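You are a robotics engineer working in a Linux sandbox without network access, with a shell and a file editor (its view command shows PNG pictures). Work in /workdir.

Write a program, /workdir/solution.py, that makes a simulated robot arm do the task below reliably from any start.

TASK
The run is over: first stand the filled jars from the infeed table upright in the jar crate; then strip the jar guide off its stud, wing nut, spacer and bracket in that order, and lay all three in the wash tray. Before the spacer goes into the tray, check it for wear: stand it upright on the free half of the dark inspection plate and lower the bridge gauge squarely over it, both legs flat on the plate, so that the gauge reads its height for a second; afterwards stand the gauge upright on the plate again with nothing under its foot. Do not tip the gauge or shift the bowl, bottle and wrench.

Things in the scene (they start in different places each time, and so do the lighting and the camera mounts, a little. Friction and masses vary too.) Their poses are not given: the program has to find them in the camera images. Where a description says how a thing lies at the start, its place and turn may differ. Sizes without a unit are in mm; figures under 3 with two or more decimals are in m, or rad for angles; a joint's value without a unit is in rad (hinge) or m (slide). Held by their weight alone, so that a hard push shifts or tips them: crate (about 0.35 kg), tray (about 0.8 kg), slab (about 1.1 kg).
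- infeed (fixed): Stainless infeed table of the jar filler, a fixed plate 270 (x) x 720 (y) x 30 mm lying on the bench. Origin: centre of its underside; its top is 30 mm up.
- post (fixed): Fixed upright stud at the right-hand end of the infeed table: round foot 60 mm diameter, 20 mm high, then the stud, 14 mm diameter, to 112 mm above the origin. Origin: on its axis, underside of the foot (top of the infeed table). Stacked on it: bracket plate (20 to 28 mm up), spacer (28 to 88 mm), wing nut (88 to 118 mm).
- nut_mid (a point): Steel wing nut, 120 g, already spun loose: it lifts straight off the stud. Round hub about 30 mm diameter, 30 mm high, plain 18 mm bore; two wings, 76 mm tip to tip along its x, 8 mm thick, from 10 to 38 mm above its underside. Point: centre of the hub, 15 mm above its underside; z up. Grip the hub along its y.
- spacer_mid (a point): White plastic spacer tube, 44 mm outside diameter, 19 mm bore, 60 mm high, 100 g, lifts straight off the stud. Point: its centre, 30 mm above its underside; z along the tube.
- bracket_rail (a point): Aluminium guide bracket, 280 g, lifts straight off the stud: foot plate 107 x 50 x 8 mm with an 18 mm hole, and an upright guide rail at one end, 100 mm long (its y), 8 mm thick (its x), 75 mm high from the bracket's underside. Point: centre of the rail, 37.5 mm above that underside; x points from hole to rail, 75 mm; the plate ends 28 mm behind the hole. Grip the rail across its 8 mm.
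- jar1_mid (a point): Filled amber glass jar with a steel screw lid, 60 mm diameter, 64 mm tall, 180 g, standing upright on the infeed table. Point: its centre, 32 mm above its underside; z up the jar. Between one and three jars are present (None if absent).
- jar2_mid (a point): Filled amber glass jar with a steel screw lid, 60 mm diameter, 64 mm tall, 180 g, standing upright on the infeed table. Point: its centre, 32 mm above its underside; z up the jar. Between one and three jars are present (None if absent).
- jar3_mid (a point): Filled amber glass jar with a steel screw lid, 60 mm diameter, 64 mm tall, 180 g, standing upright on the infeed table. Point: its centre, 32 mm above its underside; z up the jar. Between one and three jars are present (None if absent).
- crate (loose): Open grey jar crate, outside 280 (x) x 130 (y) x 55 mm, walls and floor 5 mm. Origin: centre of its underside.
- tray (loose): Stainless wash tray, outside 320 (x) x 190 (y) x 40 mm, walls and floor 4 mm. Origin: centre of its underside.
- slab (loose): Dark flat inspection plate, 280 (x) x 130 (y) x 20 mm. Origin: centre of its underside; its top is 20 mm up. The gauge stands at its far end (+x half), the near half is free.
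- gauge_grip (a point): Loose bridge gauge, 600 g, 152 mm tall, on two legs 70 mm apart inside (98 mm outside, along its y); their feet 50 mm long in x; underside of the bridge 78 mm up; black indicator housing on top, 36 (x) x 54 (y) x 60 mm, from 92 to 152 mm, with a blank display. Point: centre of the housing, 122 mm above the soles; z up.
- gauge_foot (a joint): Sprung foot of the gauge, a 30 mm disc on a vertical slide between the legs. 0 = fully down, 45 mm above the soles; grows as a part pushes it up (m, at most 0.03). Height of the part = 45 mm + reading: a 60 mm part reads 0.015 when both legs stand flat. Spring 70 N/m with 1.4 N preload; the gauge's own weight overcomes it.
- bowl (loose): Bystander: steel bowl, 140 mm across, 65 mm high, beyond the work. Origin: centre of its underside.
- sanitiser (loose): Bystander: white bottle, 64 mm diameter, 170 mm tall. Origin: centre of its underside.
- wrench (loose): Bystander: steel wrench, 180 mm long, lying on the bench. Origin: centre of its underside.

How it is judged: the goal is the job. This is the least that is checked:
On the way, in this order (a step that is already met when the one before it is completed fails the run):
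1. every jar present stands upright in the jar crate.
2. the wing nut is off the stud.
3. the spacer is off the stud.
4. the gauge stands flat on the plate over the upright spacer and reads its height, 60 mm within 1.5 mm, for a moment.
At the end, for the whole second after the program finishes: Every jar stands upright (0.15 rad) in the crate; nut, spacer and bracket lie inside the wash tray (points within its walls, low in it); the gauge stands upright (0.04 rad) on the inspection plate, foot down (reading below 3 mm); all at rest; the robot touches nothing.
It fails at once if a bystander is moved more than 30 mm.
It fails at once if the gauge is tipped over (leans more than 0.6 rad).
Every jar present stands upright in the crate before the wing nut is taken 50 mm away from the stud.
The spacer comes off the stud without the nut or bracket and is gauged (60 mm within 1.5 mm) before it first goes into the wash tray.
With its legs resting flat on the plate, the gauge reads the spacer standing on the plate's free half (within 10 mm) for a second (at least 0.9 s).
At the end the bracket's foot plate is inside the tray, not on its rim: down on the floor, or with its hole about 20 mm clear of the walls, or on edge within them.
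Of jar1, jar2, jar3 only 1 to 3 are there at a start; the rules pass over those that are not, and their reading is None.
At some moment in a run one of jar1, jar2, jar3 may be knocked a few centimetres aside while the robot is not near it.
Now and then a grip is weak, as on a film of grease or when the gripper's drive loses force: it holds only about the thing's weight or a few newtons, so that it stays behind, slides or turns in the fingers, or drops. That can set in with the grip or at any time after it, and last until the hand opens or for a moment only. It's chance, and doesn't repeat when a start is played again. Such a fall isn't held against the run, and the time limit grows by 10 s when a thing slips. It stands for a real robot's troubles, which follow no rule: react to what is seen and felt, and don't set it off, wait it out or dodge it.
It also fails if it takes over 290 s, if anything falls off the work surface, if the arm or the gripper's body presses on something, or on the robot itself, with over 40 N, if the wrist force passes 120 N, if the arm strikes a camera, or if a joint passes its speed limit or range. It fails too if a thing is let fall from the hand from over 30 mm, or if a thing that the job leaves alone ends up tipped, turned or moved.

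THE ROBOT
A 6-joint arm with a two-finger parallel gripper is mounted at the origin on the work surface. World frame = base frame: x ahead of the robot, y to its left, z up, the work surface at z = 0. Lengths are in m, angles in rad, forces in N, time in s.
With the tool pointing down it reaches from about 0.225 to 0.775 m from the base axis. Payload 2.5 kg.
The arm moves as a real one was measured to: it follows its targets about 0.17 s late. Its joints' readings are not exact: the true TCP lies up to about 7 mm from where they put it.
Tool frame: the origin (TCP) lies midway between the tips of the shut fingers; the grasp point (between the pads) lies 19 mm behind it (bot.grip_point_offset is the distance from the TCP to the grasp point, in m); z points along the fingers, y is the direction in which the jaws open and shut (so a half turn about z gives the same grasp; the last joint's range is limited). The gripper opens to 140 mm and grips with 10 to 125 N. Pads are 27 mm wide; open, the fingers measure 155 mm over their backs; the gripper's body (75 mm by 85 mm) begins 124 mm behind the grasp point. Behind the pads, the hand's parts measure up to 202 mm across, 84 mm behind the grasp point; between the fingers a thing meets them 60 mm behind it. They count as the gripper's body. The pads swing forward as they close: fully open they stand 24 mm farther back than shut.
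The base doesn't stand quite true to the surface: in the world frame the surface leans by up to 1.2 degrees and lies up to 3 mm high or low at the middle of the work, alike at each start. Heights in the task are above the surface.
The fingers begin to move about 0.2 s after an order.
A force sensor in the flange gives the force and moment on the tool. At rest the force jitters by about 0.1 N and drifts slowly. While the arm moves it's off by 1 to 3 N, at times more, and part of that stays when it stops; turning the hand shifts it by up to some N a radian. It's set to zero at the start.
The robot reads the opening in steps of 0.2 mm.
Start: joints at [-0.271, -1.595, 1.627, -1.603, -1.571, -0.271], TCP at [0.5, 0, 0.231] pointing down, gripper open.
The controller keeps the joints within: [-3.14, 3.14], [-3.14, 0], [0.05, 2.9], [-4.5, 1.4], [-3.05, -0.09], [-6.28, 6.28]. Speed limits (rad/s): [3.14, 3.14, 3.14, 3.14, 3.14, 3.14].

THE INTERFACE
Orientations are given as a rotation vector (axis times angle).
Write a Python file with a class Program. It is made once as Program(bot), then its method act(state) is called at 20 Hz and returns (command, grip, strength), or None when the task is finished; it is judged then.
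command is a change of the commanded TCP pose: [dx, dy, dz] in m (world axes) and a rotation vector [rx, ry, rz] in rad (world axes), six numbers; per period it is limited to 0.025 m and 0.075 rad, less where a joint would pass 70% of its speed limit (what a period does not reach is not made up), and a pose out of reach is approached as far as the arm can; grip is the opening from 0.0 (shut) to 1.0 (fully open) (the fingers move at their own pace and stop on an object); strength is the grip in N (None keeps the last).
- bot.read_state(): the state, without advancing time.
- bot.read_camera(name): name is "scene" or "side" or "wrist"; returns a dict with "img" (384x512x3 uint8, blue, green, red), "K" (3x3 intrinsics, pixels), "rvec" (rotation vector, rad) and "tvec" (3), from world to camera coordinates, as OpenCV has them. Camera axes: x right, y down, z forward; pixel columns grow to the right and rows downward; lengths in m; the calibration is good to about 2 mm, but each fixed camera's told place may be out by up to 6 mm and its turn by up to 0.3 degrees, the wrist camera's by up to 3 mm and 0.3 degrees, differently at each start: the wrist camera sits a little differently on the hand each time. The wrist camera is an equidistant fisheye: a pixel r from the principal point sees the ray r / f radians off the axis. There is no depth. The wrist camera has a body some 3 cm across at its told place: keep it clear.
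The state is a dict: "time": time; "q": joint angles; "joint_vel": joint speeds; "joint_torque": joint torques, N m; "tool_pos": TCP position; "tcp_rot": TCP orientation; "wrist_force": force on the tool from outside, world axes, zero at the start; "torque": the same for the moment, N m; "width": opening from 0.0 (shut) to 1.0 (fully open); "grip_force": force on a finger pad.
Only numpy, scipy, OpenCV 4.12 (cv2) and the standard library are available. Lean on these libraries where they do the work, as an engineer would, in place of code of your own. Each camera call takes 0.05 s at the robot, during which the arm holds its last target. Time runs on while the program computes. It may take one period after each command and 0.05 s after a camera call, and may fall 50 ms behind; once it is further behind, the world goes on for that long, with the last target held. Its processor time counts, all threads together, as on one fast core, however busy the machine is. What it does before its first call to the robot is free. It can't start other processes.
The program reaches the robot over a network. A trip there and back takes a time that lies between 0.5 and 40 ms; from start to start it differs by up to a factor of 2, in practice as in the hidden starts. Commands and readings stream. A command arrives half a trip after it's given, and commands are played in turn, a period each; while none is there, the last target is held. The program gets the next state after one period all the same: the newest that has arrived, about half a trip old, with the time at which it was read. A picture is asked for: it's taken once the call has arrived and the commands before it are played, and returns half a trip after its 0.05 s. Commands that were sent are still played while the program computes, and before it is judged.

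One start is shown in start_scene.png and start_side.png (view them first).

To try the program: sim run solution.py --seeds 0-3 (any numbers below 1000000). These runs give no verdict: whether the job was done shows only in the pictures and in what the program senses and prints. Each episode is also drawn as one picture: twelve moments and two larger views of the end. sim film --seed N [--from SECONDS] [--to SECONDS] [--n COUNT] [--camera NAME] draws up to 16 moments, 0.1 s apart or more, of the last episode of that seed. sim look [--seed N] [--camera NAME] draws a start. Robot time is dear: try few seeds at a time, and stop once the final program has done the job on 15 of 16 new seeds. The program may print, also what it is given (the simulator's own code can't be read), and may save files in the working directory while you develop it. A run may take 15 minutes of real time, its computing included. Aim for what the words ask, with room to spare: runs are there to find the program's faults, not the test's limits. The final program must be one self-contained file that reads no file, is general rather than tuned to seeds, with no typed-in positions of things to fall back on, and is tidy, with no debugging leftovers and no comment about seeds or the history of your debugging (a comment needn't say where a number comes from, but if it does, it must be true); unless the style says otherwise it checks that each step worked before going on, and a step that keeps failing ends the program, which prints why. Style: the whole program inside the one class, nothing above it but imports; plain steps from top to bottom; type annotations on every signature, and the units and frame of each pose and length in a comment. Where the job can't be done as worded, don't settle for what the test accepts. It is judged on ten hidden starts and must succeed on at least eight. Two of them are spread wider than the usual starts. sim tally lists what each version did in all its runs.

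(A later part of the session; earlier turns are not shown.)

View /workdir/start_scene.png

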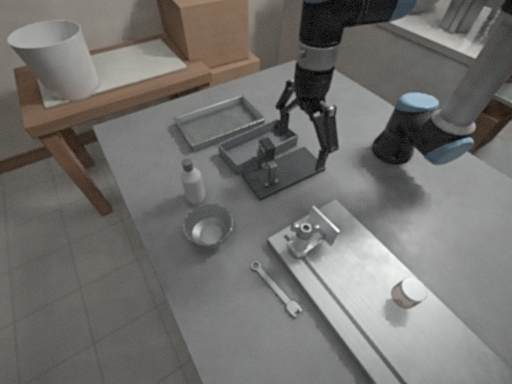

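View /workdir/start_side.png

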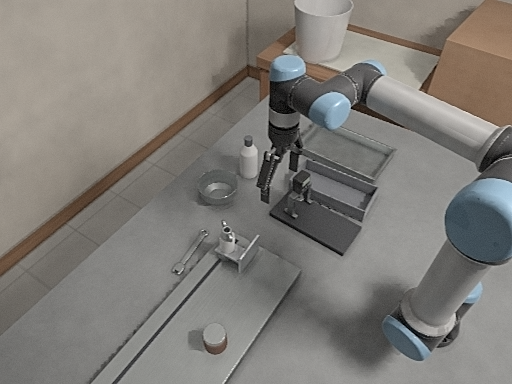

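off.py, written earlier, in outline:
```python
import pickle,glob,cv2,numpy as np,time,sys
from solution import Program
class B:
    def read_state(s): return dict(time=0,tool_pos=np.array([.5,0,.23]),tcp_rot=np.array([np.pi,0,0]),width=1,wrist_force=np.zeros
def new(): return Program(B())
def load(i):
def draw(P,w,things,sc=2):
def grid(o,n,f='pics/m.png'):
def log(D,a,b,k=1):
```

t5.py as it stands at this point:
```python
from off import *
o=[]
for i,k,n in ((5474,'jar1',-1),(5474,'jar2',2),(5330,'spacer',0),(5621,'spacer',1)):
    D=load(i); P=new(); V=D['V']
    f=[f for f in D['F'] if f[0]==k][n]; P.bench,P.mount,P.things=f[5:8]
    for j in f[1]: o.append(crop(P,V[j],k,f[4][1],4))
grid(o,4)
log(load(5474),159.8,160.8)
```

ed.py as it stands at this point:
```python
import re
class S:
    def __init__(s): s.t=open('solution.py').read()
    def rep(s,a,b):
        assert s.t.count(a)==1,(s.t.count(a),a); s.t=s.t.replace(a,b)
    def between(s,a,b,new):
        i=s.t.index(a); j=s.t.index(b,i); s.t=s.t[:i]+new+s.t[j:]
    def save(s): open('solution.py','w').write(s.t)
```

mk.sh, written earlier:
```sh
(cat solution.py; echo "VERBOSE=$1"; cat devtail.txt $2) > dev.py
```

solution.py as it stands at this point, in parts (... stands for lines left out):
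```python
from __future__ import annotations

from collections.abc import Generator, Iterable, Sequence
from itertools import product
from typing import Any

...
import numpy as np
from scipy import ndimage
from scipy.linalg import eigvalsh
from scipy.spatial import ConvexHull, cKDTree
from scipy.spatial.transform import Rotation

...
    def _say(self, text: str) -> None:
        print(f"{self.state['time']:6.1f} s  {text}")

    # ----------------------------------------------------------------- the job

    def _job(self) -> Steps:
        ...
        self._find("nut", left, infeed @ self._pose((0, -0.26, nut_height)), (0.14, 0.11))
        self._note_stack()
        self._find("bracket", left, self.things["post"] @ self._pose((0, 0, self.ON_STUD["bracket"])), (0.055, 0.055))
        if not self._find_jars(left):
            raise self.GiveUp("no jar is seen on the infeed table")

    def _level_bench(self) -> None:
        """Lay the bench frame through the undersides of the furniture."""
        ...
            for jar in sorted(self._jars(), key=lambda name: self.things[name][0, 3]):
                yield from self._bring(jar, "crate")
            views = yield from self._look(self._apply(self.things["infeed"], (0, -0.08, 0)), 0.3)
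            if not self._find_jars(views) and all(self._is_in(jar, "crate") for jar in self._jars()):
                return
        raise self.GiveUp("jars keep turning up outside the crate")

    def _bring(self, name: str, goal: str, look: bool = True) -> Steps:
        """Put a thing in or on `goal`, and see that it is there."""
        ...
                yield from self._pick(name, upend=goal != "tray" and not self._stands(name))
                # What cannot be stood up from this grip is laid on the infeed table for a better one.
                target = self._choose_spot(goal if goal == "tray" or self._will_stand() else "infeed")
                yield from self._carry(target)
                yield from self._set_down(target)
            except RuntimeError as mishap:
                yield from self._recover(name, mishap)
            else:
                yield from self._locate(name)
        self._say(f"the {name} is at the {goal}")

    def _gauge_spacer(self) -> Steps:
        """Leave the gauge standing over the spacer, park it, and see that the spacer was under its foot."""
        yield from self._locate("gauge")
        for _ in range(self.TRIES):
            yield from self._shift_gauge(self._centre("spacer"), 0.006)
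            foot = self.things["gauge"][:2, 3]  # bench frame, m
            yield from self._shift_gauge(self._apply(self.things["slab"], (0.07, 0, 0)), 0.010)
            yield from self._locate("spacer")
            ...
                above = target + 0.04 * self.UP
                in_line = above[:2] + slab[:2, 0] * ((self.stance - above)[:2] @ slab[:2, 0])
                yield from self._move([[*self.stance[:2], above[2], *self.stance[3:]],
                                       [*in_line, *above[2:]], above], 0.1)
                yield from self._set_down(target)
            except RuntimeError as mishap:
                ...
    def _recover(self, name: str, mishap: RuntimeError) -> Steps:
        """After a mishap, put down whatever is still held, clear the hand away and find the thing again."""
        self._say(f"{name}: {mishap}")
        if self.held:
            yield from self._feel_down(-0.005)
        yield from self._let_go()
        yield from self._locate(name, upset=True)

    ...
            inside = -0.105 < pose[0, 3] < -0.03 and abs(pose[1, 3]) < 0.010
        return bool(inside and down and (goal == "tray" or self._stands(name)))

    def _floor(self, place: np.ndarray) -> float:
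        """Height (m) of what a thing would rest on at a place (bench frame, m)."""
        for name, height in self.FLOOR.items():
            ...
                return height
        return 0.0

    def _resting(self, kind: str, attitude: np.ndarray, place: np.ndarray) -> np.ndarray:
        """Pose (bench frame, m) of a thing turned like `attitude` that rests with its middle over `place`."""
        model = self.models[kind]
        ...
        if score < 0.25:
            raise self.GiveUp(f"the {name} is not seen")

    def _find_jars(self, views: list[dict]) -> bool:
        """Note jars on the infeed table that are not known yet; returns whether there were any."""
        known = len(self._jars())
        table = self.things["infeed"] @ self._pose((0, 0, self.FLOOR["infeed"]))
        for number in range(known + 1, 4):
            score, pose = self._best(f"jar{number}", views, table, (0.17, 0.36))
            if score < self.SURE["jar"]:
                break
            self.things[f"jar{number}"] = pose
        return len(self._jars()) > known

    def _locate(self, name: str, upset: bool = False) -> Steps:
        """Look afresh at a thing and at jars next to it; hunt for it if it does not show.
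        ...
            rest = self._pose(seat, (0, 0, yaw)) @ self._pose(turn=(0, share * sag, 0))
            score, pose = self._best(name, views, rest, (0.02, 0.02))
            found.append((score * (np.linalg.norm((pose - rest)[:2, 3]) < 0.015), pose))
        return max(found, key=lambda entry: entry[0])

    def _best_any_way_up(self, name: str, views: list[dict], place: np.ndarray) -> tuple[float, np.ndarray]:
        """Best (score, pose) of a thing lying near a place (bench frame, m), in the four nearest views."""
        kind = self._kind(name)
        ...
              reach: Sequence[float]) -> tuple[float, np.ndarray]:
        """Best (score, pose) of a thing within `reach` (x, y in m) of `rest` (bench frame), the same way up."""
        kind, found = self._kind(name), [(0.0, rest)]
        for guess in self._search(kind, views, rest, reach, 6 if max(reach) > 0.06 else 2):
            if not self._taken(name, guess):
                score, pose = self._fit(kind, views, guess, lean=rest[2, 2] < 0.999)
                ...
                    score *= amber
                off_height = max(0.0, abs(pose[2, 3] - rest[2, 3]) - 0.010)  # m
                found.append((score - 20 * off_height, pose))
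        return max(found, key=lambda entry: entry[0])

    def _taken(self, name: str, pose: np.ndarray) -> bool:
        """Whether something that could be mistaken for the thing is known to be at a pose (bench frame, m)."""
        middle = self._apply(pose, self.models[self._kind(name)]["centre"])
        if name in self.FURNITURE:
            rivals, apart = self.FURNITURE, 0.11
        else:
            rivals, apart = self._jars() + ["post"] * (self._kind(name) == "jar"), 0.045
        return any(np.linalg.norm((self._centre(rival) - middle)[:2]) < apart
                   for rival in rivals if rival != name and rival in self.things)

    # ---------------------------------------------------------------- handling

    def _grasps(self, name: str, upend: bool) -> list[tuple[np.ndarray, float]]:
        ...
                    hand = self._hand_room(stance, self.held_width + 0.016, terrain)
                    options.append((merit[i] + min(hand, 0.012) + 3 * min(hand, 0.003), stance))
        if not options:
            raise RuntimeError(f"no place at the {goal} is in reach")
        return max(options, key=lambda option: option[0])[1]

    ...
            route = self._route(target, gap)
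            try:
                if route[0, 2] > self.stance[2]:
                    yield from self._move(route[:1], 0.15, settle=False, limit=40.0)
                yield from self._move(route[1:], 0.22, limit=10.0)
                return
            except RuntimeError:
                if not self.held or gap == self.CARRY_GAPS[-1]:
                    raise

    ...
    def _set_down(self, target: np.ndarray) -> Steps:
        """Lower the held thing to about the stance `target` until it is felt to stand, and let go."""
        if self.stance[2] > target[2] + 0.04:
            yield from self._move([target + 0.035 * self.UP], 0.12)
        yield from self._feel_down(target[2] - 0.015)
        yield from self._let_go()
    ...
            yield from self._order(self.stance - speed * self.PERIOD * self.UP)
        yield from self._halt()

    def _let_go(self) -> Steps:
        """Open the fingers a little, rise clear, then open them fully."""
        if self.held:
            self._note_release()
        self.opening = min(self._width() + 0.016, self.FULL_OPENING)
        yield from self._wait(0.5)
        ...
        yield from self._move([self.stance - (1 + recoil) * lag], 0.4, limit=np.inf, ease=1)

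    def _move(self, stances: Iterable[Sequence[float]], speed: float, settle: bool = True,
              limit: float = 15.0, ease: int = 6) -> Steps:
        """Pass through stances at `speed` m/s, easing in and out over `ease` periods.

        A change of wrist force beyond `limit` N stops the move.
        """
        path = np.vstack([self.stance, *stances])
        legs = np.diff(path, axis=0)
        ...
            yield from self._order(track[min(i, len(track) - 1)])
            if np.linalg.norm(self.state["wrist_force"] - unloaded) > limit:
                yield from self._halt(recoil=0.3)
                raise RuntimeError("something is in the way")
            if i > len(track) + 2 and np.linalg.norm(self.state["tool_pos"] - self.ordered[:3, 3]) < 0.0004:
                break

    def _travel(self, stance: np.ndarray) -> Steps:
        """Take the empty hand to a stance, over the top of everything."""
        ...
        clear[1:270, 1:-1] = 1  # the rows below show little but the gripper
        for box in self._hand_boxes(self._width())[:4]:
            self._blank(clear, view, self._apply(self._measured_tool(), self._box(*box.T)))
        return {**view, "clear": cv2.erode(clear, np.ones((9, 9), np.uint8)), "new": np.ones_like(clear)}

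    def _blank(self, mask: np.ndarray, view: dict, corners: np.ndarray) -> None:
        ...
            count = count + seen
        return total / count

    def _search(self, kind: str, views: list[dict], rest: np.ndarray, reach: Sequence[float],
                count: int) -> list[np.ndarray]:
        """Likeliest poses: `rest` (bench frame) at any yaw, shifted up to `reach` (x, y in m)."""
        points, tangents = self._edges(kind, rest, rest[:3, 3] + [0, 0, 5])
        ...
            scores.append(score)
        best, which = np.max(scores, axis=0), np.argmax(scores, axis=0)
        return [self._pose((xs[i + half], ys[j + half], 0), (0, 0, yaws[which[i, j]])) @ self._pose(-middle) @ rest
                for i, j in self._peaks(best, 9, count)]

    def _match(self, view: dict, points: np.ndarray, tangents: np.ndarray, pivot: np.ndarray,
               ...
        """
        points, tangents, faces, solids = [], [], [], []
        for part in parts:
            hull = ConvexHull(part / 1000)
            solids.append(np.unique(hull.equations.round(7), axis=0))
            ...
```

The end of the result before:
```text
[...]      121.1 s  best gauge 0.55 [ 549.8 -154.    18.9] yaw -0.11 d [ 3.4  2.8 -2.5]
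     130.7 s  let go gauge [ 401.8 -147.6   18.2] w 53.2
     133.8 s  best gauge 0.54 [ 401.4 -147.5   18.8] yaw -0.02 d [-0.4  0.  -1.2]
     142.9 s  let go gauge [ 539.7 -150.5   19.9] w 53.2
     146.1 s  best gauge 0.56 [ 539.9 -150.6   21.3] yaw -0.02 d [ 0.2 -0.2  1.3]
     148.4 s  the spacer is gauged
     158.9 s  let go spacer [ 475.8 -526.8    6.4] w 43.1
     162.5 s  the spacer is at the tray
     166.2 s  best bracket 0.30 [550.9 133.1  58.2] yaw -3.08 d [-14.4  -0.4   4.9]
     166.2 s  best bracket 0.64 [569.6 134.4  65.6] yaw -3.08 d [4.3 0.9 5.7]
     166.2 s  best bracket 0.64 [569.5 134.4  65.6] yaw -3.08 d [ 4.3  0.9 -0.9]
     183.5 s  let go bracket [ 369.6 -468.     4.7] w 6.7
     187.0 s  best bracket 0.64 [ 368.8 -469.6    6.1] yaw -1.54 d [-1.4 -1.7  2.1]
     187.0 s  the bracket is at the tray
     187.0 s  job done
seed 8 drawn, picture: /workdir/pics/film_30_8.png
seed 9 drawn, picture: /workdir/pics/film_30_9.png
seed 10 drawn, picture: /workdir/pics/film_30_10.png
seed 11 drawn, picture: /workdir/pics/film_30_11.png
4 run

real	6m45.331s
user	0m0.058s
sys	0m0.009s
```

```bash
cd /workdir; cat > t5.py <<'E'
from off import *
D=load(61597); P=new(); V=D['V']
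for f in D['F']: print(f[0],f[4][0],f[4][1][:3,3],P._yaw(f[4][1]))
o=[draw(P,V[i],[(f[0],f[4][1]) for f in D['F'][:4]],1) for i in (0,1,4)]
f=D['F'][3]; W=[V[j] for j in f[1]]
for g in P._search('slab',W,f[2],f[3],12):
    s,p=P._fit('slab',W,g); print(round(s,2),g[:3,3],p[:3,3],round(P._yaw(p),2))
D=load(61415); V=D['V']
for v in V:
    if 68<v['t']<75: P.bench,P.mount=v['bench'],v['mount']; o.append(draw(P,v,[('crate',v['things']['crate'])],1))
grid(o,3); log(D,62,71.5,4)
E
OMP_NUM_THREADS=1 python3 t5.py
```

View /workdir/pics/m.png

View /workdir/pics/film_30_9.png

```text
infeed 0.7756347098858061 [ 0.503  0.441 -0.005] 0.0007042723275297483
tray 0.6433186678020559 [ 0.621 -0.358  0.003] -0.02317814245481485
crate 0.5139223628600765 [ 0.602 -0.166  0.005] -0.04123759717508729
slab 0.5813248964098612 [0.508 0.146 0.001] 0.005799139088643197
gauge 0.231661130255348 [0.536 0.194 0.025] -0.10982747423281082
0.51 [ 0.595 -0.019  0.   ] [ 0.594 -0.021 -0.004] 0.04
0.55 [ 0.605 -0.145  0.   ] [ 0.605 -0.149  0.004] -0.03
0.45 [ 0.632 -0.148  0.   ] [ 0.63  -0.151  0.002] -0.04
0.58 [0.506 0.147 0.   ] [0.508 0.146 0.001] 0.01
0.54 [ 0.605 -0.169  0.   ] [ 0.604 -0.168 -0.   ] -0.04
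0.39 [ 0.625 -0.379  0.   ] [ 0.623 -0.38  -0.   ] -0.03
0.34 [ 0.52 -0.06  0.  ] [ 0.522 -0.06   0.004] -1.52
0.31 [0.595 0.018 0.   ] [0.594 0.017 0.001] 0.0
0.4 [ 0.625 -0.338  0.   ] [ 0.623 -0.337  0.014] -0.02
0.23 [ 0.632 -0.019  0.   ] [ 0.632 -0.019 -0.006] 0.03
0.29 [ 0.561 -0.012  0.   ] [ 0.561 -0.015  0.005] -0.04
0.35 [ 0.523 -0.104  0.   ] [ 0.524 -0.105  0.002] -1.52
62.11 [569.6 355.5  64.5] [0.3 0.  0.2] [ 0.03 -0.    0.  ] w82.1 g0.0 None ['_pick', '_move']
62.31 [569.6 355.4  56.8] [0.1 0.3 0.1] [ 0.03 -0.   -0.  ] w82.1 g0.0 None ['_pick', '_move']
62.51 [569.6 355.3  50.3] [-0.1 -0.1 -0.2] [ 0.03 -0.    0.  ] w82.1 g0.0 None ['_pick', '_move']
62.71 [569.6 355.3  48.1] [-0.5  0.1 -0.1] [0.03 0.   0.  ] w82.1 g0.0 None ['_pick', '_give_way']
62.91 [569.6 355.3  47.8] [-0.5  0.  -0.2] [0.04 0.   0.01] w82.1 g0.0 None ['_pick', '_give_way']
63.11 [569.7 355.4  48. ] [-0.2 -0.2  1.1] [ 0.12 -0.05 -0.  ] w59.5 g15.9 None ['_pick', '_give_way']
63.31 [569.8 355.4  48.1] [0.  0.1 2.1] [ 0.13 -0.07 -0.01] w58.8 g40.7 None ['_pick', '_give_way']
63.51 [569.8 355.4  48.1] [-0.2 -0.5  2.1] [ 0.14 -0.06  0.  ] w58.8 g40.7 jar2 ['_pick', '_give_way']
63.71 [569.4 355.2  49.2] [-0.1 -0.  -1.3] [ 0.04 -0.    0.  ] w59.5 g16.0 jar2 ['_pick', '_give_way']
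64.02 [569.5 355.3  58. ] [-0.5  0.  -2.5] [ 0.05 -0.03  0.01] w59.3 g13.0 jar2 ['_carry', '_move']
64.22 [569.5 355.4  64.4] [-0.2  0.1 -2. ] [ 0.05 -0.01  0.  ] w59.2 g15.5 jar2 ['_carry', '_move']
64.42 [567.4 352.3  68.9] [ 0.6  0.8 -1.6] [ 0.18 -0.1  -0.  ] w59.2 g15.6 jar2 ['_carry', '_move']
64.62 [554.9 330.6  69.7] [ 0.2  0.8 -1.9] [ 0.12 -0.03  0.  ] w58.0 g40.6 jar2 ['_carry', '_move']
64.82 [536.9 293.7  70.2] [-0.2 -0.3 -1.4] [ 0.04  0.   -0.  ] w58.0 g40.6 jar2 ['_carry', '_move']
65.02 [519.7 253.7  70.7] [-0.6 -1.  -1.7] [0.04 0.   0.01] w58.0 g40.6 jar2 ['_carry', '_move']
65.22 [503.5 213.1  71. ] [-0.1 -0.3 -2.4] [0.04 0.02 0.01] w58.0 g40.6 jar2 ['_carry', '_move']
65.42 [488.5 172.1  71.4] [-0.3 -0.6 -1.9] [0.03 0.01 0.01] w58.0 g40.6 jar2 ['_carry', '_move']
65.62 [475.3 130.5  71.8] [-0.3 -0.1 -1.9] [0.03 0.02 0.02] w58.0 g40.6 jar2 ['_carry', '_move']
65.82 [465.   88.2  72.1] [-0.3 -0.9 -2.5] [0.03 0.03 0.01] w58.0 g40.6 jar2 ['_carry', '_move']
66.02 [459.3  45.1  72.5] [-1.4 -0.4 -2.5] [0.03 0.02 0.03] w58.0 g40.6 jar2 ['_carry', '_move']
66.22 [459.7   1.9  72.8] [-1.7 -0.3 -1.1] [0.01 0.05 0.02] w58.0 g40.6 jar2 ['_carry', '_move']
66.42 [466.  -40.   69.3] [-2.2 -1.4 -2.7] [0.01 0.02 0.02] w58.0 g40.6 jar2 ['_carry', '_move']
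66.62 [476.9 -80.8  65.1] [-0.8 -0.9 -2.4] [0.01 0.01 0.02] w58.0 g40.6 jar2 ['_carry', '_move']
66.82 [ 490.6 -119.7   71. ] [-1.2 -1.4 -3.1] [-0.02 -0.    0.03] w58.0 g40.6 jar2 ['_carry', '_move']
67.02 [ 504.  -152.3   93. ] [-2.4 -0.9 -1.9] [0.02 0.01 0.05] w58.0 g40.6 jar2 ['_carry', '_move']
67.22 [ 519.  -185.4  111.8] [-1.4 -1.5 -1.2] [0.05 0.02 0.03] w58.0 g40.6 jar2 ['_carry', '_move']
67.42 [ 537.  -223.2  116.4] [-1.  -1.2 -1.9] [0.02 0.01 0.03] w58.0 g40.6 jar2 ['_carry', '_move']
67.62 [ 557.2 -261.7  117.3] [-1.7 -1.9 -1.7] [-0.02 -0.01  0.03] w58.0 g40.6 jar2 ['_carry', '_move']
67.82 [ 576.  -292.4  117.5] [-1.8 -2.1 -1.5] [-0.13 -0.08  0.04] w58.0 g40.6 jar2 ['_carry', '_move']
68.02 [ 583.1 -302.9  117.4] [-1.9 -1.6 -1.7] [-0.03 -0.04  0.03] w58.0 g40.6 jar2 ['_carry', '_move']
68.27 [ 584.1 -304.1  117.5] [-1.5 -1.5 -1.7] [ 0.02 -0.    0.03] w58.0 g40.6 jar2 ['_set_down', '_move']
68.47 [ 584.2 -304.3  113.7] [-1.6 -1.9 -1.4] [0.02 0.01 0.03] w58.0 g40.6 jar2 ['_set_down', '_move']
68.67 [ 584.3 -304.5   97.8] [-2.3 -1.9 -1.5] [ 0.01 -0.01  0.05] w58.0 g40.6 jar2 ['_set_down', '_move']
68.87 [ 584.3 -304.6   76.8] [-1.2 -1.3 -1.6] [ 0.02 -0.01  0.02] w58.0 g40.6 jar2 ['_set_down', '_move']
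69.07 [ 584.2 -304.7   64.1] [-1.9 -1.6 -2. ] [0.02 0.01 0.03] w58.0 g40.6 jar2 ['_set_down', '_move']
69.27 [ 584.2 -304.8   61.7] [-1.8 -1.8 -1.4] [ 0.02 -0.    0.03] w58.0 g40.6 jar2 ['_set_down', '_feel_down']
69.47 [ 584.3 -304.8   58.6] [-2.1 -1.8 -2. ] [ 0.02 -0.01  0.03] w58.0 g40.6 jar2 ['_set_down', '_feel_down']
69.67 [ 584.3 -304.8   53.2] [-2.  -1.6 -1.6] [ 0.01 -0.    0.03] w58.0 g40.6 jar2 ['_set_down', '_feel_down']
69.87 [ 585.  -305.5   49.4] [-7.6  2.7 29.9] [1.38 2.1  0.  ] w58.0 g43.1 jar2 ['_halt', '_move']
70.07 [ 585.  -305.5   49.9] [-0.9 -2.5  3.2] [-0.19 -0.26  0.04] w58.0 g41.0 jar2 ['_halt', '_move']
70.27 [ 584.8 -305.3   49.9] [-0.9 -2.5  2. ] [-0.13 -0.2   0.02] w58.0 g40.9 jar2 ['_halt', '_move']
70.47 [ 584.8 -305.3   49.9] [-0.8 -2.5  2. ] [-0.13 -0.19  0.03] w58.0 g40.9 None ['_let_go', '_wait']
70.67 [ 584.8 -305.3   49.9] [-1.1 -2.3  2.1] [-0.13 -0.19  0.02] w58.0 g40.9 None ['_let_go', '_wait']
70.87 [ 584.5 -305.1   49.6] [-1.8 -2.1 -0.4] [0.01 0.   0.01] w74.0 g0.0 None ['_let_go', '_wait']
71.07 [ 584.5 -305.    49.9] [-1.9 -1.9 -0.8] [ 0.02 -0.    0.03] w74.0 g0.0 None ['_let_go', '_move']
71.27 [ 584.4 -304.8   64. ] [-1.6 -2.6 -1.5] [0.02 0.   0.04] w74.0 g0.0 None ['_let_go', '_move']
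71.47 [ 584.6 -304.8  104.4] [-2.2 -1.7 -0.8] [ 0.02 -0.01  0.03] w74.0 g0.0 None ['_let_go', '_move']
```

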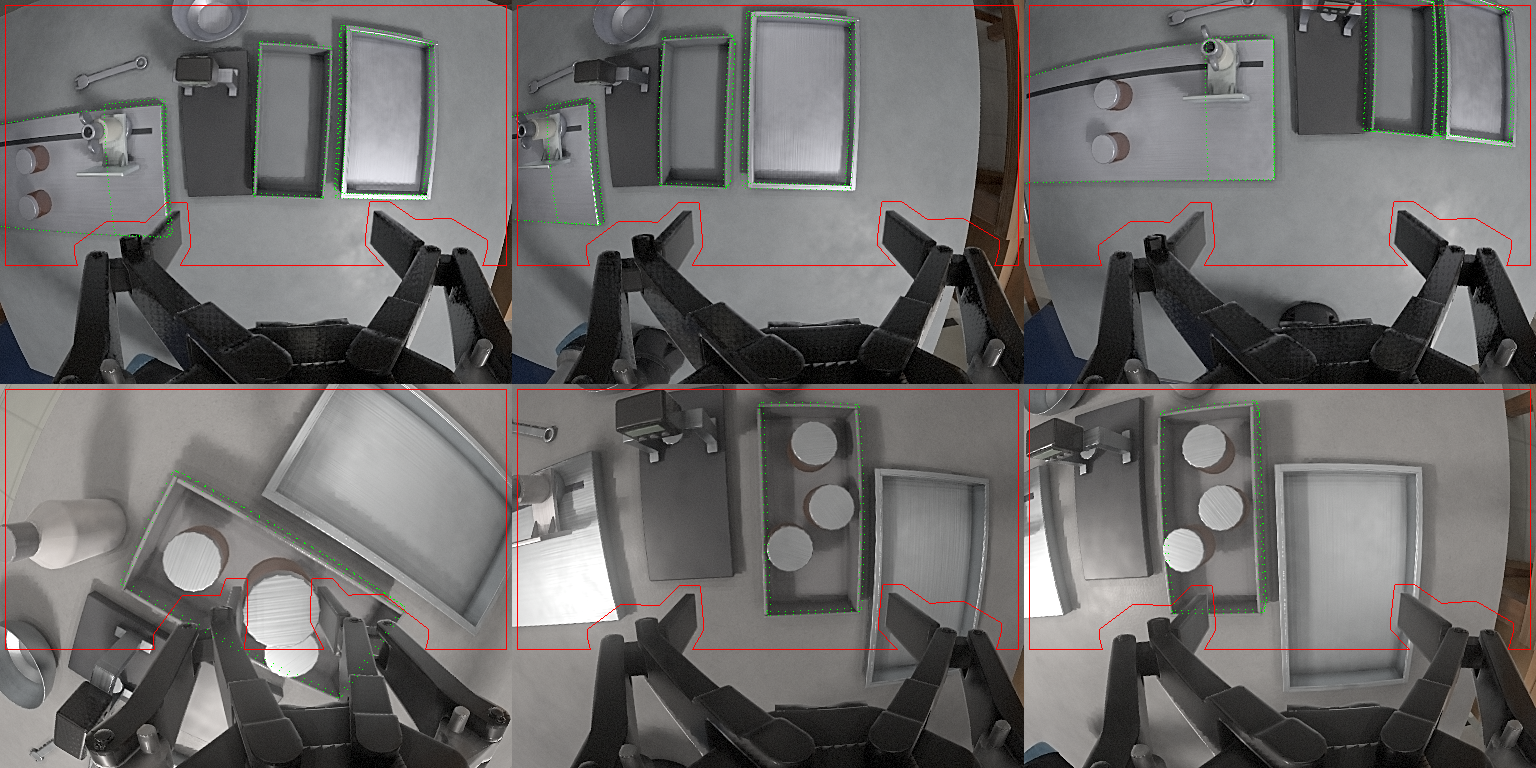

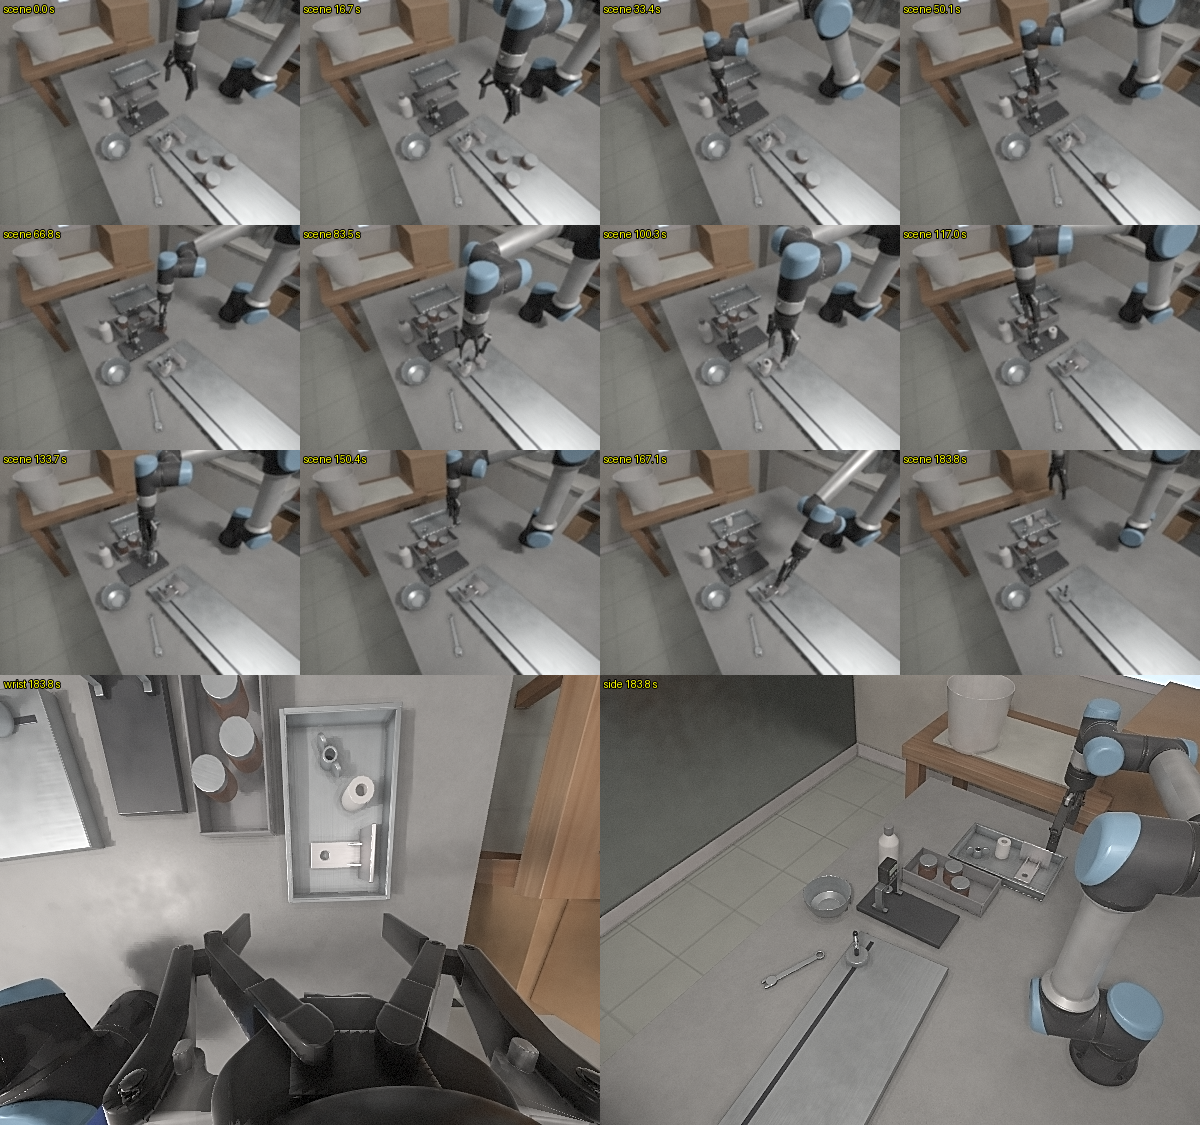

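```bash
cd /workdir; cat > e6.py <<'E'
from ed import S
s=S()
s.between('        if name in self.FURNITURE:\n            rivals','    # -------------------------------------------------------------'+'--- handling','''        if name in self.FURNITURE:
            return any(self._covers(rival, middle, 0.045) for rival in self.FURNITURE if rival in self.things)
        rivals = self._jars() + ["post"] * (self._kind(name) == "jar")
        return any(np.linalg.norm((self._centre(rival) - middle)[:2]) < 0.04 for rival in rivals if rival != name)

''')
s.between('    def _floor(','    def _resting','''    def _covers(self, name: str, place: np.ndarray, margin: float = 0.0) -> bool:
        """Whether a piece of furniture, widened by `margin` m, covers a place (bench frame, m)."""
        local = self._apply(np.linalg.inv(self.things[name]), (*place[:2], 0))
        return bool((np.abs(local) < self.models[name]["parts"][0].max(axis=0) + margin)[:2].all())

    def _floor(self, place: np.ndarray) -> float:
        """Height (m) of what a thing would rest on at a place (bench frame, m)."""
        return max(height * self._covers(name, place) for name, height in self.FLOOR.items())

''')
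s.between('        for guess in self._search(kind','        return max(found, key=lambda entry: entry[0])\n\n    def _taken','''        guesses = [guess for guess in self._search(kind, views, rest, reach) if not self._taken(name, guess)]
        for guess in guesses[:5 if max(reach) > 0.06 else 2]:
            score, pose = self._fit(kind, views, guess, lean=rest[2, 2] < 0.999)
            if kind == "jar":
                amber, pose = self._amber(views, pose)
                score *= amber
            off_height = abs(self._apply(pose - rest, self.models[kind]["centre"])[2])  # m
            found.append((score - 20 * max(0.0, off_height - 0.010), pose))
''')
s.rep('''reach: Sequence[float],
                count: int) -> list''','''reach: Sequence[float]) -> list''')
s.rep('self._peaks(best, 9, count)','self._peaks(best, 9, 20)')
s.rep('''        if not self._find_jars(left):
            raise self.GiveUp("no jar is seen on the infeed table")
''','''        self._find_jars(left)
''')
s.rep('''            if not self._find_jars(views) and all(self._is_in(jar, "crate") for jar in self._jars()):
                return
        raise self.GiveUp("jars keep turning up outside the crate")''','''            self._find_jars(views)
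            if self._jars() and all(self._is_in(jar, "crate") for jar in self._jars()):
                return
        raise self.GiveUp("jars keep turning up outside the crate" if self._jars() else "no jar is seen")''')
s.rep('''views: list[dict]) -> bool:
        """Note jars on the infeed table that are not known yet; returns whether there were any."""
        known = len(self._jars())
''','''views: list[dict]) -> None:
        """Note jars on the infeed table that are not known yet."""
''')
s.rep('range(known + 1, 4)','range(len(self._jars()) + 1, 4)')
s.rep('''        return len(self._jars()) > known
''','')
s.rep('''                yield from self._carry(target)
''','''                yield from self._carry(target)
                if goal == "crate" and (yield from self._recheck_jars(target)):
                    target = self._choose_spot(goal)
                    yield from self._carry(target)
''')
s.rep('''    def _gauge_spacer''','''    def _recheck_jars(self, target: np.ndarray) -> Steps:
        """Look for crated jars near the stance `target` that do not show in place; returns whether there were any."""
        view, doubtful = self._picture(), []
        for jar in self._jars():
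            near = np.linalg.norm(self._centre(jar)[:2] - target[:2]) < 0.15
            if near and jar != self.held and self._is_in(jar, "crate"):
                score, pose = self._fit("jar", [view], self.things[jar])
                if score < self.SURE["jar"] or np.linalg.norm((pose - self.things[jar])[:2, 3]) > 0.008:
                    doubtful.append(jar)
        height = self.TRAVEL_HEIGHT + 0.04  # m, with room for the held jar
        for jar in doubtful:
            yield from self._move([self.stance + (height - self.stance[2]) * self.UP], 0.2, settle=False)
            self._refresh(jar, (yield from self._look(self._centre(jar), height)), 1.0)
        return bool(doubtful)

    def _gauge_spacer''')
s.rep('''        return {**view, "clear"''','''        for part in self.models[self._kind(self.held)]["parts"] if self.held else ():
            self._blank(clear, view, self._apply(self._measured_tool() @ self.in_hand, part))
        return {**view, "clear"''')
s.rep('''        if self.held:
            yield from self._feel_down(-0.005)
''','''        with suppress(RuntimeError):  # it may yet slip out on the way down
            if self.held:
                yield from self._wait(0.3)
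                yield from self._feel_down(self._grounded()[2] - 0.015)
''')
s.rep('from itertools','from contextlib import suppress\nfrom itertools')
s.rep('''    def _let_go(self)''','''    def _grounded(self) -> np.ndarray:
        """The stance straight below the present one at which the held thing would rest."""
        model, pose = self.models[self._kind(self.held)], self._tool(self.stance) @ self.in_hand
        drop = self._apply(pose, model["points"])[:, 2].min() - self._floor(self._apply(pose, model["centre"]))
        return self.stance - drop * self.UP

    def _should_regrip(self) -> bool:
        """Whether the grip has gone weak while there is clear, level ground to put the thing down on."""
        if not self.held or self.state["grip_force"] > 0.6 * self.strength:
            return False
        model, stance, terrain = self.models[self._kind(self.held)], self._grounded(), self._terrain(self.held)
        points = self._apply(self._tool(stance) @ self.in_hand, model["points"])
        level = np.abs(self._on_map(terrain, points) - points[:, 2].min()).max() < 0.002
        return level and not stance[4] and self._hand_room(stance, self.held_width + 0.016, terrain) > 0.003

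    def _let_go(self)''')
s.rep('''                raise RuntimeError("something is in the way")
''','''                raise RuntimeError("something is in the way")
            if wary and self._should_regrip():
                raise RuntimeError("the grip has gone weak")
''')
s.rep('ease: int = 6) ->','ease: int = 6, wary: bool = False) ->')
s.rep('N stops the move.\n','N stops the move; so does a weak grip, if `wary`.\n')
s.rep('settle=False, limit=40.0)','settle=False, limit=40.0, wary=True)')
s.rep('0.22, limit=10.0)','0.22, limit=10.0, wary=True)')
s.rep('if not self.held or gap ==','if not self.held or self._should_regrip() or gap ==')
s.rep('above], 0.1)','above], 0.1, wary=True)')
s.rep('self.UP], 0.12)','self.UP], 0.09)')
s.rep('''raise RuntimeError(f"no place at''','''raise self.GiveUp(f"no place at''')
s.rep('ConvexHull, cKDTree','ConvexHull')
s.save()
E
python3 e6.py; cat > x2.txt <<'E'
    PLAN=PLANX
    def tamper(s,r,stack):
        k=s._kind(s.held) if s.held else None
        if not hasattr(s,'cnt'): s.cnt={}
        if k in s.PLAN and ('_carry' in stack or ('_shift_gauge' in stack and '_pick' not in stack)):
            s.cnt[k]=s.cnt.get(k,0)+1
            if s.cnt[k]==s.PLAN[k]: s.n=6; s._say('TEST DROP %s at %s'%(k,s.stance)); s.w=s.held_width+0.006
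        if s.n>0:
            s.n-=1; return r[0],s.w/.14,r[2]
        return r
E
sed "s/PLANX/{'jar':55,'nut':25}/" x2.txt > x.txt; sh mk.sh 1 x.txt; cp dev.py devA.py
sed "s/PLANX/{'spacer':16,'gauge':25,'bracket':25}/" x2.txt > x.txt; sh mk.sh 1 x.txt; cp dev.py devB.py
(sim run devA.py --seeds 4-5 > a.log; sim run devB.py --seeds 4-5 > b.log); cat a.log b.log | grep -v ' 9\.. s  best' | cut -c1-150
```

```text
seed 4: ran (62.46 s, 3.7 s of it while the program computed)
  peaks (forces smoothed over 0.04 s; joint_speed as a share of its limit): {'wrist_N': 42.26, 'joint_speed': 0.36}
  printed:
    id 20790511
    mount [0.651 1.249 0.   ] bench [0.    0.008 1.   ] [ 0.5   -0.    -0.002]
      22.3 s  best jar1 0.85 [514.9 289.9  29.3] yaw 0.05 d [-0.9 -0.  -0.8]
      29.8 s  TEST DROP jar at [ 0.498 -0.052  0.094  0.015  0.     0.   ]
      30.1 s  jar1: the grip has gone weak
      34.0 s  best jar1 0.73 [553.4 -43.9   7.9] yaw 0.02 d [27.2 22.5  2.9]
      34.0 s  the jar1 is at the crate
      36.7 s  best jar2 0.14 [546.2 150.   26.8] yaw -0.02 d [  25.4 -273.7   -3.2]
      39.3 s  best nut 0.56 [589.5 146.3 123.8] yaw 1.29 d [-1.2  0.2  4.7]
      39.3 s  best nut 0.33 [589.1 146.2 123.3] yaw 0.12 d [-1.6  0.2 -2.4]
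      39.3 s  best nut 0.28 [589.3 146.7 126.8] yaw 0.05 d [-1.4  0.7 -5.5]
      46.6 s  TEST DROP nut at [0.586 0.015 0.108 1.173 0.    0.   ]
      47.2 s  nut: it slipped out of the fingers
      51.1 s  best nut 0.16 [587.  -70.2   2.6] yaw 1.66 d [ 2.7 -2.7 -2.4]
      51.1 s  best jar1 0.74 [552.3 -45.1   8.1] yaw 0.01 d [-1.1 -1.2  0.3]
      51.1 s  looking for the nut
    Traceback (most recent call last):
      File "/workdir/devA.py", line 179, in _bring
        yield from self._carry(target)
      File "/workdir/devA.py", line 543, in _carry
        yield from self._move(route[1:], 0.22, limit=10.0, wary=True)
      File "/workdir/devA.py", line 656, in _move
        yield from self._order(track[min(i, len(track) - 1)])
      File "/workdir/devA.py", line 630, in _order
        raise RuntimeError("it slipped out of the fingers")
    RuntimeError: it slipped out of the fingers
    
    During handling of the above exception, another exception occurred:
    
    Traceback (most recent call last):
      File "/workdir/devA.py", line 1069, in act
        try: r=super().act(st)
               ~~~~~~~~~~~^^^^
      File "/workdir/devA.py", line 85, in act
        return next(self.steps), self.opening / self.FULL_OPENING, self.strength
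               ~~~~^^^^^^^^^^^^
      File "/workdir/devA.py", line 101, in _job
        yield from self._bring("nut", "tray")
      File "/workdir/devA.py", line 185, in _bring
        yield from self._recover(name, mishap)
      File "/workdir/devA.py", line 253, in _recover
        yield from self._locate(name, upset=True)
      File "/workdir/devA.py", line 350, in _locate
        yield from self._hunt(name)
      File "/workdir/devA.py", line 371, in _hunt
        view["new"] = self._new_edges(name, view, before)
                      ~~~~~~~~~~~~~~~^^^^^^^^^^^^^^^^^^^^
      File "/workdir/devA.py", line 787, in _new_edges
        self._blank(open_ground, view, self._apply(self.things[other], part))
        ~~~~~~~~~~~^^^^^^^^^^^^^^^^^^^^^^^^^^^^^^^^^^^^^^^^^^^^^^^^^^^^^^^^^^
      File "/workdir/devA.py", line 772, in _blank
        cv2.fillConvexPoly(mask, cv2.convexHull(self._project(view, corners).astype(np.int32)), 0)
        ~~~~~~~~~~~~~~~~~~^^^^^^^^^^^^^^^^^^^^^^^^^^^^^^^^^^^^^^^^^^^^^^^^^^^^^^^^^^^^^^^^^^^^^^^^
    cv2.error: OpenCV(4.12.0) :-1: error: (-5:Bad argument) in function 'fillConvexPoly'
    > Overload resolution failed:
    >  - img data type = bool is not supported
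    >  - Expected Ptr<cv::UMat> for argument 'img'
    
seed 5: ran (45.36 s, 3.36 s of it while the program computed)
  peaks (forces smoothed over 0.04 s; joint_speed as a share of its limit): {'wrist_N': 2.69, 'joint_speed': 0.38}
  printed:
    id 20790528
    mount [-0.365  1.438  0.   ] bench [0.    0.009 1.   ] [ 0.5   -0.    -0.002]
      22.6 s  best jar1 0.76 [516.2 308.5  33.4] yaw -0.02 d [-1.5  0.5  1.5]
      30.0 s  TEST DROP jar at [ 0.38  -0.079  0.091 -0.004  0.     0.   ]
      30.7 s  jar1: it slipped out of the fingers
      34.1 s  best jar1 0.48 [448.1 -96.4  24.3] yaw -0.03 d [-4.4 56.1 19.3]
      34.1 s  looking for the jar1
    Traceback (most recent call last):
      File "/workdir/devA.py", line 179, in _bring
        yield from self._carry(target)
      File "/workdir/devA.py", line 543, in _carry
        yield from self._move(route[1:], 0.22, limit=10.0, wary=True)
      File "/workdir/devA.py", line 656, in _move
        yield from self._order(track[min(i, len(track) - 1)])
      File "/workdir/devA.py", line 630, in _order
        raise RuntimeError("it slipped out of the fingers")
    RuntimeError: it slipped out of the fingers
    
    During handling of the above exception, another exception occurred:
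    
    Traceback (most recent call last):
      File "/workdir/devA.py", line 1069, in act
        try: r=super().act(st)
               ~~~~~~~~~~~^^^^
      File "/workdir/devA.py", line 85, in act
        return next(self.steps), self.opening / self.FULL_OPENING, self.strength
               ~~~~^^^^^^^^^^^^
      File "/workdir/devA.py", line 100, in _job
        yield from self._crate_jars()
      File "/workdir/devA.py", line 159, in _crate_jars
        yield from self._bring(jar, "crate")
      File "/workdir/devA.py", line 185, in _bring
        yield from self._recover(name, mishap)
      File "/workdir/devA.py", line 253, in _recover
        yield from self._locate(name, upset=True)
      File "/workdir/devA.py", line 350, in _locate
        yield from self._hunt(name)
      File "/workdir/devA.py", line 371, in _hunt
        view["new"] = self._new_edges(name, view, before)
                      ~~~~~~~~~~~~~~~^^^^^^^^^^^^^^^^^^^^
      File "/workdir/devA.py", line 787, in _new_edges
        self._blank(open_ground, view, self._apply(self.things[other], part))
        ~~~~~~~~~~~^^^^^^^^^^^^^^^^^^^^^^^^^^^^^^^^^^^^^^^^^^^^^^^^^^^^^^^^^^
      File "/workdir/devA.py", line 772, in _blank
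        cv2.fillConvexPoly(mask, cv2.convexHull(self._project(view, corners).astype(np.int32)), 0)
        ~~~~~~~~~~~~~~~~~~^^^^^^^^^^^^^^^^^^^^^^^^^^^^^^^^^^^^^^^^^^^^^^^^^^^^^^^^^^^^^^^^^^^^^^^^
    cv2.error: OpenCV(4.12.0) :-1: error: (-5:Bad argument) in function 'fillConvexPoly'
    > Overload resolution failed:
    >  - img data type = bool is not supported
    >  - Expected Ptr<cv::UMat> for argument 'img'
    
seed 4 drawn, picture: /workdir/pics/film_32_4.png
seed 5 drawn, picture: /workdir/pics/film_32_5.png
2 run
seed 4: ran (85.13 s, 3.31 s of it while the program computed)
  peaks (forces smoothed over 0.04 s; joint_speed as a share of its limit): {'wrist_N': 18.15, 'joint_speed': 0.52}
  printed:
    id 20912062
    mount [0.675 1.226 0.   ] bench [0.    0.008 1.   ] [ 0.5   -0.    -0.002]
      21.7 s  best jar1 0.85 [514.9 289.9  29.5] yaw 0.05 d [-0.9 -0.1 -0.6]
      32.5 s  let go jar1 [533.7 -69.6   4.6] w 59.0
      36.2 s  best jar1 0.71 [533.  -69.7   7.7] yaw -0.04 d [-0.7 -0.1  2.7]
      36.2 s  the jar1 is at the crate
      39.3 s  best jar2 0.13 [546.2 149.8  26.9] yaw -0.02 d [  25.4 -273.8   -3.1]
      41.9 s  best nut 0.54 [589.6 146.3 123.9] yaw 1.29 d [-1.2  0.2  4.7]
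      41.9 s  best nut 0.33 [589.2 146.3 123.5] yaw 0.11 d [-1.6  0.2 -2.3]
      41.9 s  best nut 0.28 [589.3 146.7 126.5] yaw 0.05 d [-1.5  0.7 -5.9]
      54.4 s  let go nut [ 572.1 -461.3   10.2] w 27.2
      58.4 s  best nut 0.55 [ 570.1 -460.3   10.7] yaw 0.76 d [-2.   1.   6.7]
      58.4 s  the nut is at the tray
      62.0 s  best spacer 0.54 [589.4 147.2  71.7] yaw -2.95 d [-1.3  1.1 12.5]
      62.0 s  best spacer 0.62 [591.2 147.6  71.8] yaw 3.09 d [0.5 1.6 6. ]
      62.0 s  best spacer 0.63 [596.9 151.4  72.3] yaw -3.02 d [ 6.1  5.3 -0.1]
      69.5 s  TEST DROP spacer at [ 0.588  0.187  0.192 -0.175 -0.575  0.   ]
      70.2 s  spacer: it slipped out of the fingers
      73.6 s  best spacer 0.11 [586.3 218.3  23.7] yaw 2.79 d [ 16.  -29.5  -6.3]
      73.6 s  looking for the spacer
    Traceback (most recent call last):
      File "/workdir/devB.py", line 179, in _bring
        yield from self._carry(target)
      File "/workdir/devB.py", line 543, in _carry
        yield from self._move(route[1:], 0.22, limit=10.0, wary=True)
      File "/workdir/devB.py", line 656, in _move
        yield from self._order(track[min(i, len(track) - 1)])
      File "/workdir/devB.py", line 630, in _order
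        raise RuntimeError("it slipped out of the fingers")
    RuntimeError: it slipped out of the fingers
    
    During handling of the above exception, another exception occurred:
    
    Traceback (most recent call last):
      File "/workdir/devB.py", line 1069, in act
        try: r=super().act(st)
               ~~~~~~~~~~~^^^^
      File "/workdir/devB.py", line 85, in act
        return next(self.steps), self.opening / self.FULL_OPENING, self.strength
               ~~~~^^^^^^^^^^^^
      File "/workdir/devB.py", line 102, in _job
        yield from self._bring("spacer", "slab")
      File "/workdir/devB.py", line 185, in _bring
        yield from self._recover(name, mishap)
      File "/workdir/devB.py", line 253, in _recover
        yield from self._locate(name, upset=True)
      File "/workdir/devB.py", line 350, in _locate
        yield from self._hunt(name)
      File "/workdir/devB.py", line 371, in _hunt
        view["new"] = self._new_edges(name, view, before)
                      ~~~~~~~~~~~~~~~^^^^^^^^^^^^^^^^^^^^
      File "/workdir/devB.py", line 787, in _new_edges
        self._blank(open_ground, view, self._apply(self.things[other], part))
        ~~~~~~~~~~~^^^^^^^^^^^^^^^^^^^^^^^^^^^^^^^^^^^^^^^^^^^^^^^^^^^^^^^^^^
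      File "/workdir/devB.py", line 772, in _blank
        cv2.fillConvexPoly(mask, cv2.convexHull(self._project(view, corners).astype(np.int32)), 0)
        ~~~~~~~~~~~~~~~~~~^^^^^^^^^^^^^^^^^^^^^^^^^^^^^^^^^^^^^^^^^^^^^^^^^^^^^^^^^^^^^^^^^^^^^^^^
    cv2.error: OpenCV(4.12.0) :-1: error: (-5:Bad argument) in function 'fillConvexPoly'
    > Overload resolution failed:
    >  - img data type = bool is not supported
    >  - Expected Ptr<cv::UMat> for argument 'img'
    
seed 5: ran (92.82 s, 4.78 s of it while the program computed)
  peaks (forces smoothed over 0.04 s; joint_speed as a share of its limit): {'wrist_N': 18.97, 'joint_speed': 0.37}
  printed:
    id 20911847
    mount [-0.282  1.497  0.   ] bench [0.    0.009 1.   ] [ 0.5   -0.    -0.002]
      23.4 s  best jar1 0.75 [516.1 308.4  33.7] yaw -0.01 d [-1.6  0.4  1.8]
      27.8 s  jar1: the fingers shut to 0 mm
      31.3 s  best jar1 0.71 [578.3 291.5  31.5] yaw -0.14 d [ 62.3 -16.9  -2.2]
      43.5 s  let go jar1 [ 504.5 -196.9    5.1] w 58.8
      47.2 s  best jar1 0.78 [ 503.2 -197.2    9.6] yaw -0.17 d [-1.2 -0.3  4.6]
      47.2 s  the jar1 is at the crate
      50.3 s  best jar2 0.07 [501.6  68.1  27.3] yaw -0.02 d [ -18.9 -365.3   -2.7]
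      52.9 s  best nut 0.51 [593.4 143.8 124.1] yaw -0.01 d [0.  0.2 2. ]
      52.9 s  best nut 0.34 [593.5 143.7 125.8] yaw -0.25 d [ 0.2  0.1 -2.8]
      52.9 s  best nut 0.35 [593.8 143.8 128.9] yaw 0.26 d [ 0.5  0.2 -6.4]
      63.4 s  let go nut [ 602.4 -398.3   10.2] w 27.2
      67.1 s  best nut 0.56 [ 602.7 -398.8   10.7] yaw -0.01 d [ 0.3 -0.5  6.7]
      67.1 s  the nut is at the tray
      70.5 s  best spacer 0.55 [593.1 144.2  71. ] yaw -3.13 d [-0.2  0.6  9. ]
      70.5 s  best spacer 0.64 [599.3 145.   71.8] yaw -3.02 d [6.  1.4 3.1]
      70.5 s  best spacer 0.61 [600.8 145.3  71.9] yaw -2.87 d [ 7.5  1.7 -3.4]
      77.3 s  TEST DROP spacer at [ 0.541  0.127  0.179 -0.001  0.     0.   ]
      77.7 s  spacer: the grip has gone weak
      81.2 s  best spacer 0.10 [476.5 132.5  31.9] yaw -3.02 d [-6.6 25.3  1.9]
      81.2 s  looking for the spacer
    Traceback (most recent call last):
      File "/workdir/devB.py", line 179, in _bring
        yield from self._carry(target)
      File "/workdir/devB.py", line 543, in _carry
        yield from self._move(route[1:], 0.22, limit=10.0, wary=True)
      File "/workdir/devB.py", line 661, in _move
        raise RuntimeError("the grip has gone weak")
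    RuntimeError: the grip has gone weak
    
    During handling of the above exception, another exception occurred:
    
    Traceback (most recent call last):
      File "/workdir/devB.py", line 1069, in act
        try: r=super().act(st)
               ~~~~~~~~~~~^^^^
      File "/workdir/devB.py", line 85, in act
        return next(self.steps), self.opening / self.FULL_OPENING, self.strength
               ~~~~^^^^^^^^^^^^
      File "/workdir/devB.py", line 102, in _job
        yield from self._bring("spacer", "slab")
      File "/workdir/devB.py", line 185, in _bring
        yield from self._recover(name, mishap)
      File "/workdir/devB.py", line 253, in _recover
        yield from self._locate(name, upset=True)
      File "/workdir/devB.py", line 350, in _locate
        yield from self._hunt(name)
      File "/workdir/devB.py", line 371, in _hunt
        view["new"] = self._new_edges(name, view, before)
                      ~~~~~~~~~~~~~~~^^^^^^^^^^^^^^^^^^^^
      File "/workdir/devB.py", line 787, in _new_edges
        self._blank(open_ground, view, self._apply(self.things[other], part))
        ~~~~~~~~~~~^^^^^^^^^^^^^^^^^^^^^^^^^^^^^^^^^^^^^^^^^^^^^^^^^^^^^^^^^^
      File "/workdir/devB.py", line 772, in _blank
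        cv2.fillConvexPoly(mask, cv2.convexHull(self._project(view, corners).astype(np.int32)), 0)
        ~~~~~~~~~~~~~~~~~~^^^^^^^^^^^^^^^^^^^^^^^^^^^^^^^^^^^^^^^^^^^^^^^^^^^^^^^^^^^^^^^^^^^^^^^^
    cv2.error: OpenCV(4.12.0) :-1: error: (-5:Bad argument) in function 'fillConvexPoly'
    > Overload resolution failed:
    >  - img data type = bool is not supported
    >  - Expected Ptr<cv::UMat> for argument 'img'
    
seed 4 drawn, picture: /workdir/pics/film_34_4.png
seed 5 drawn, picture: /workdir/pics/film_34_5.png
2 run
```

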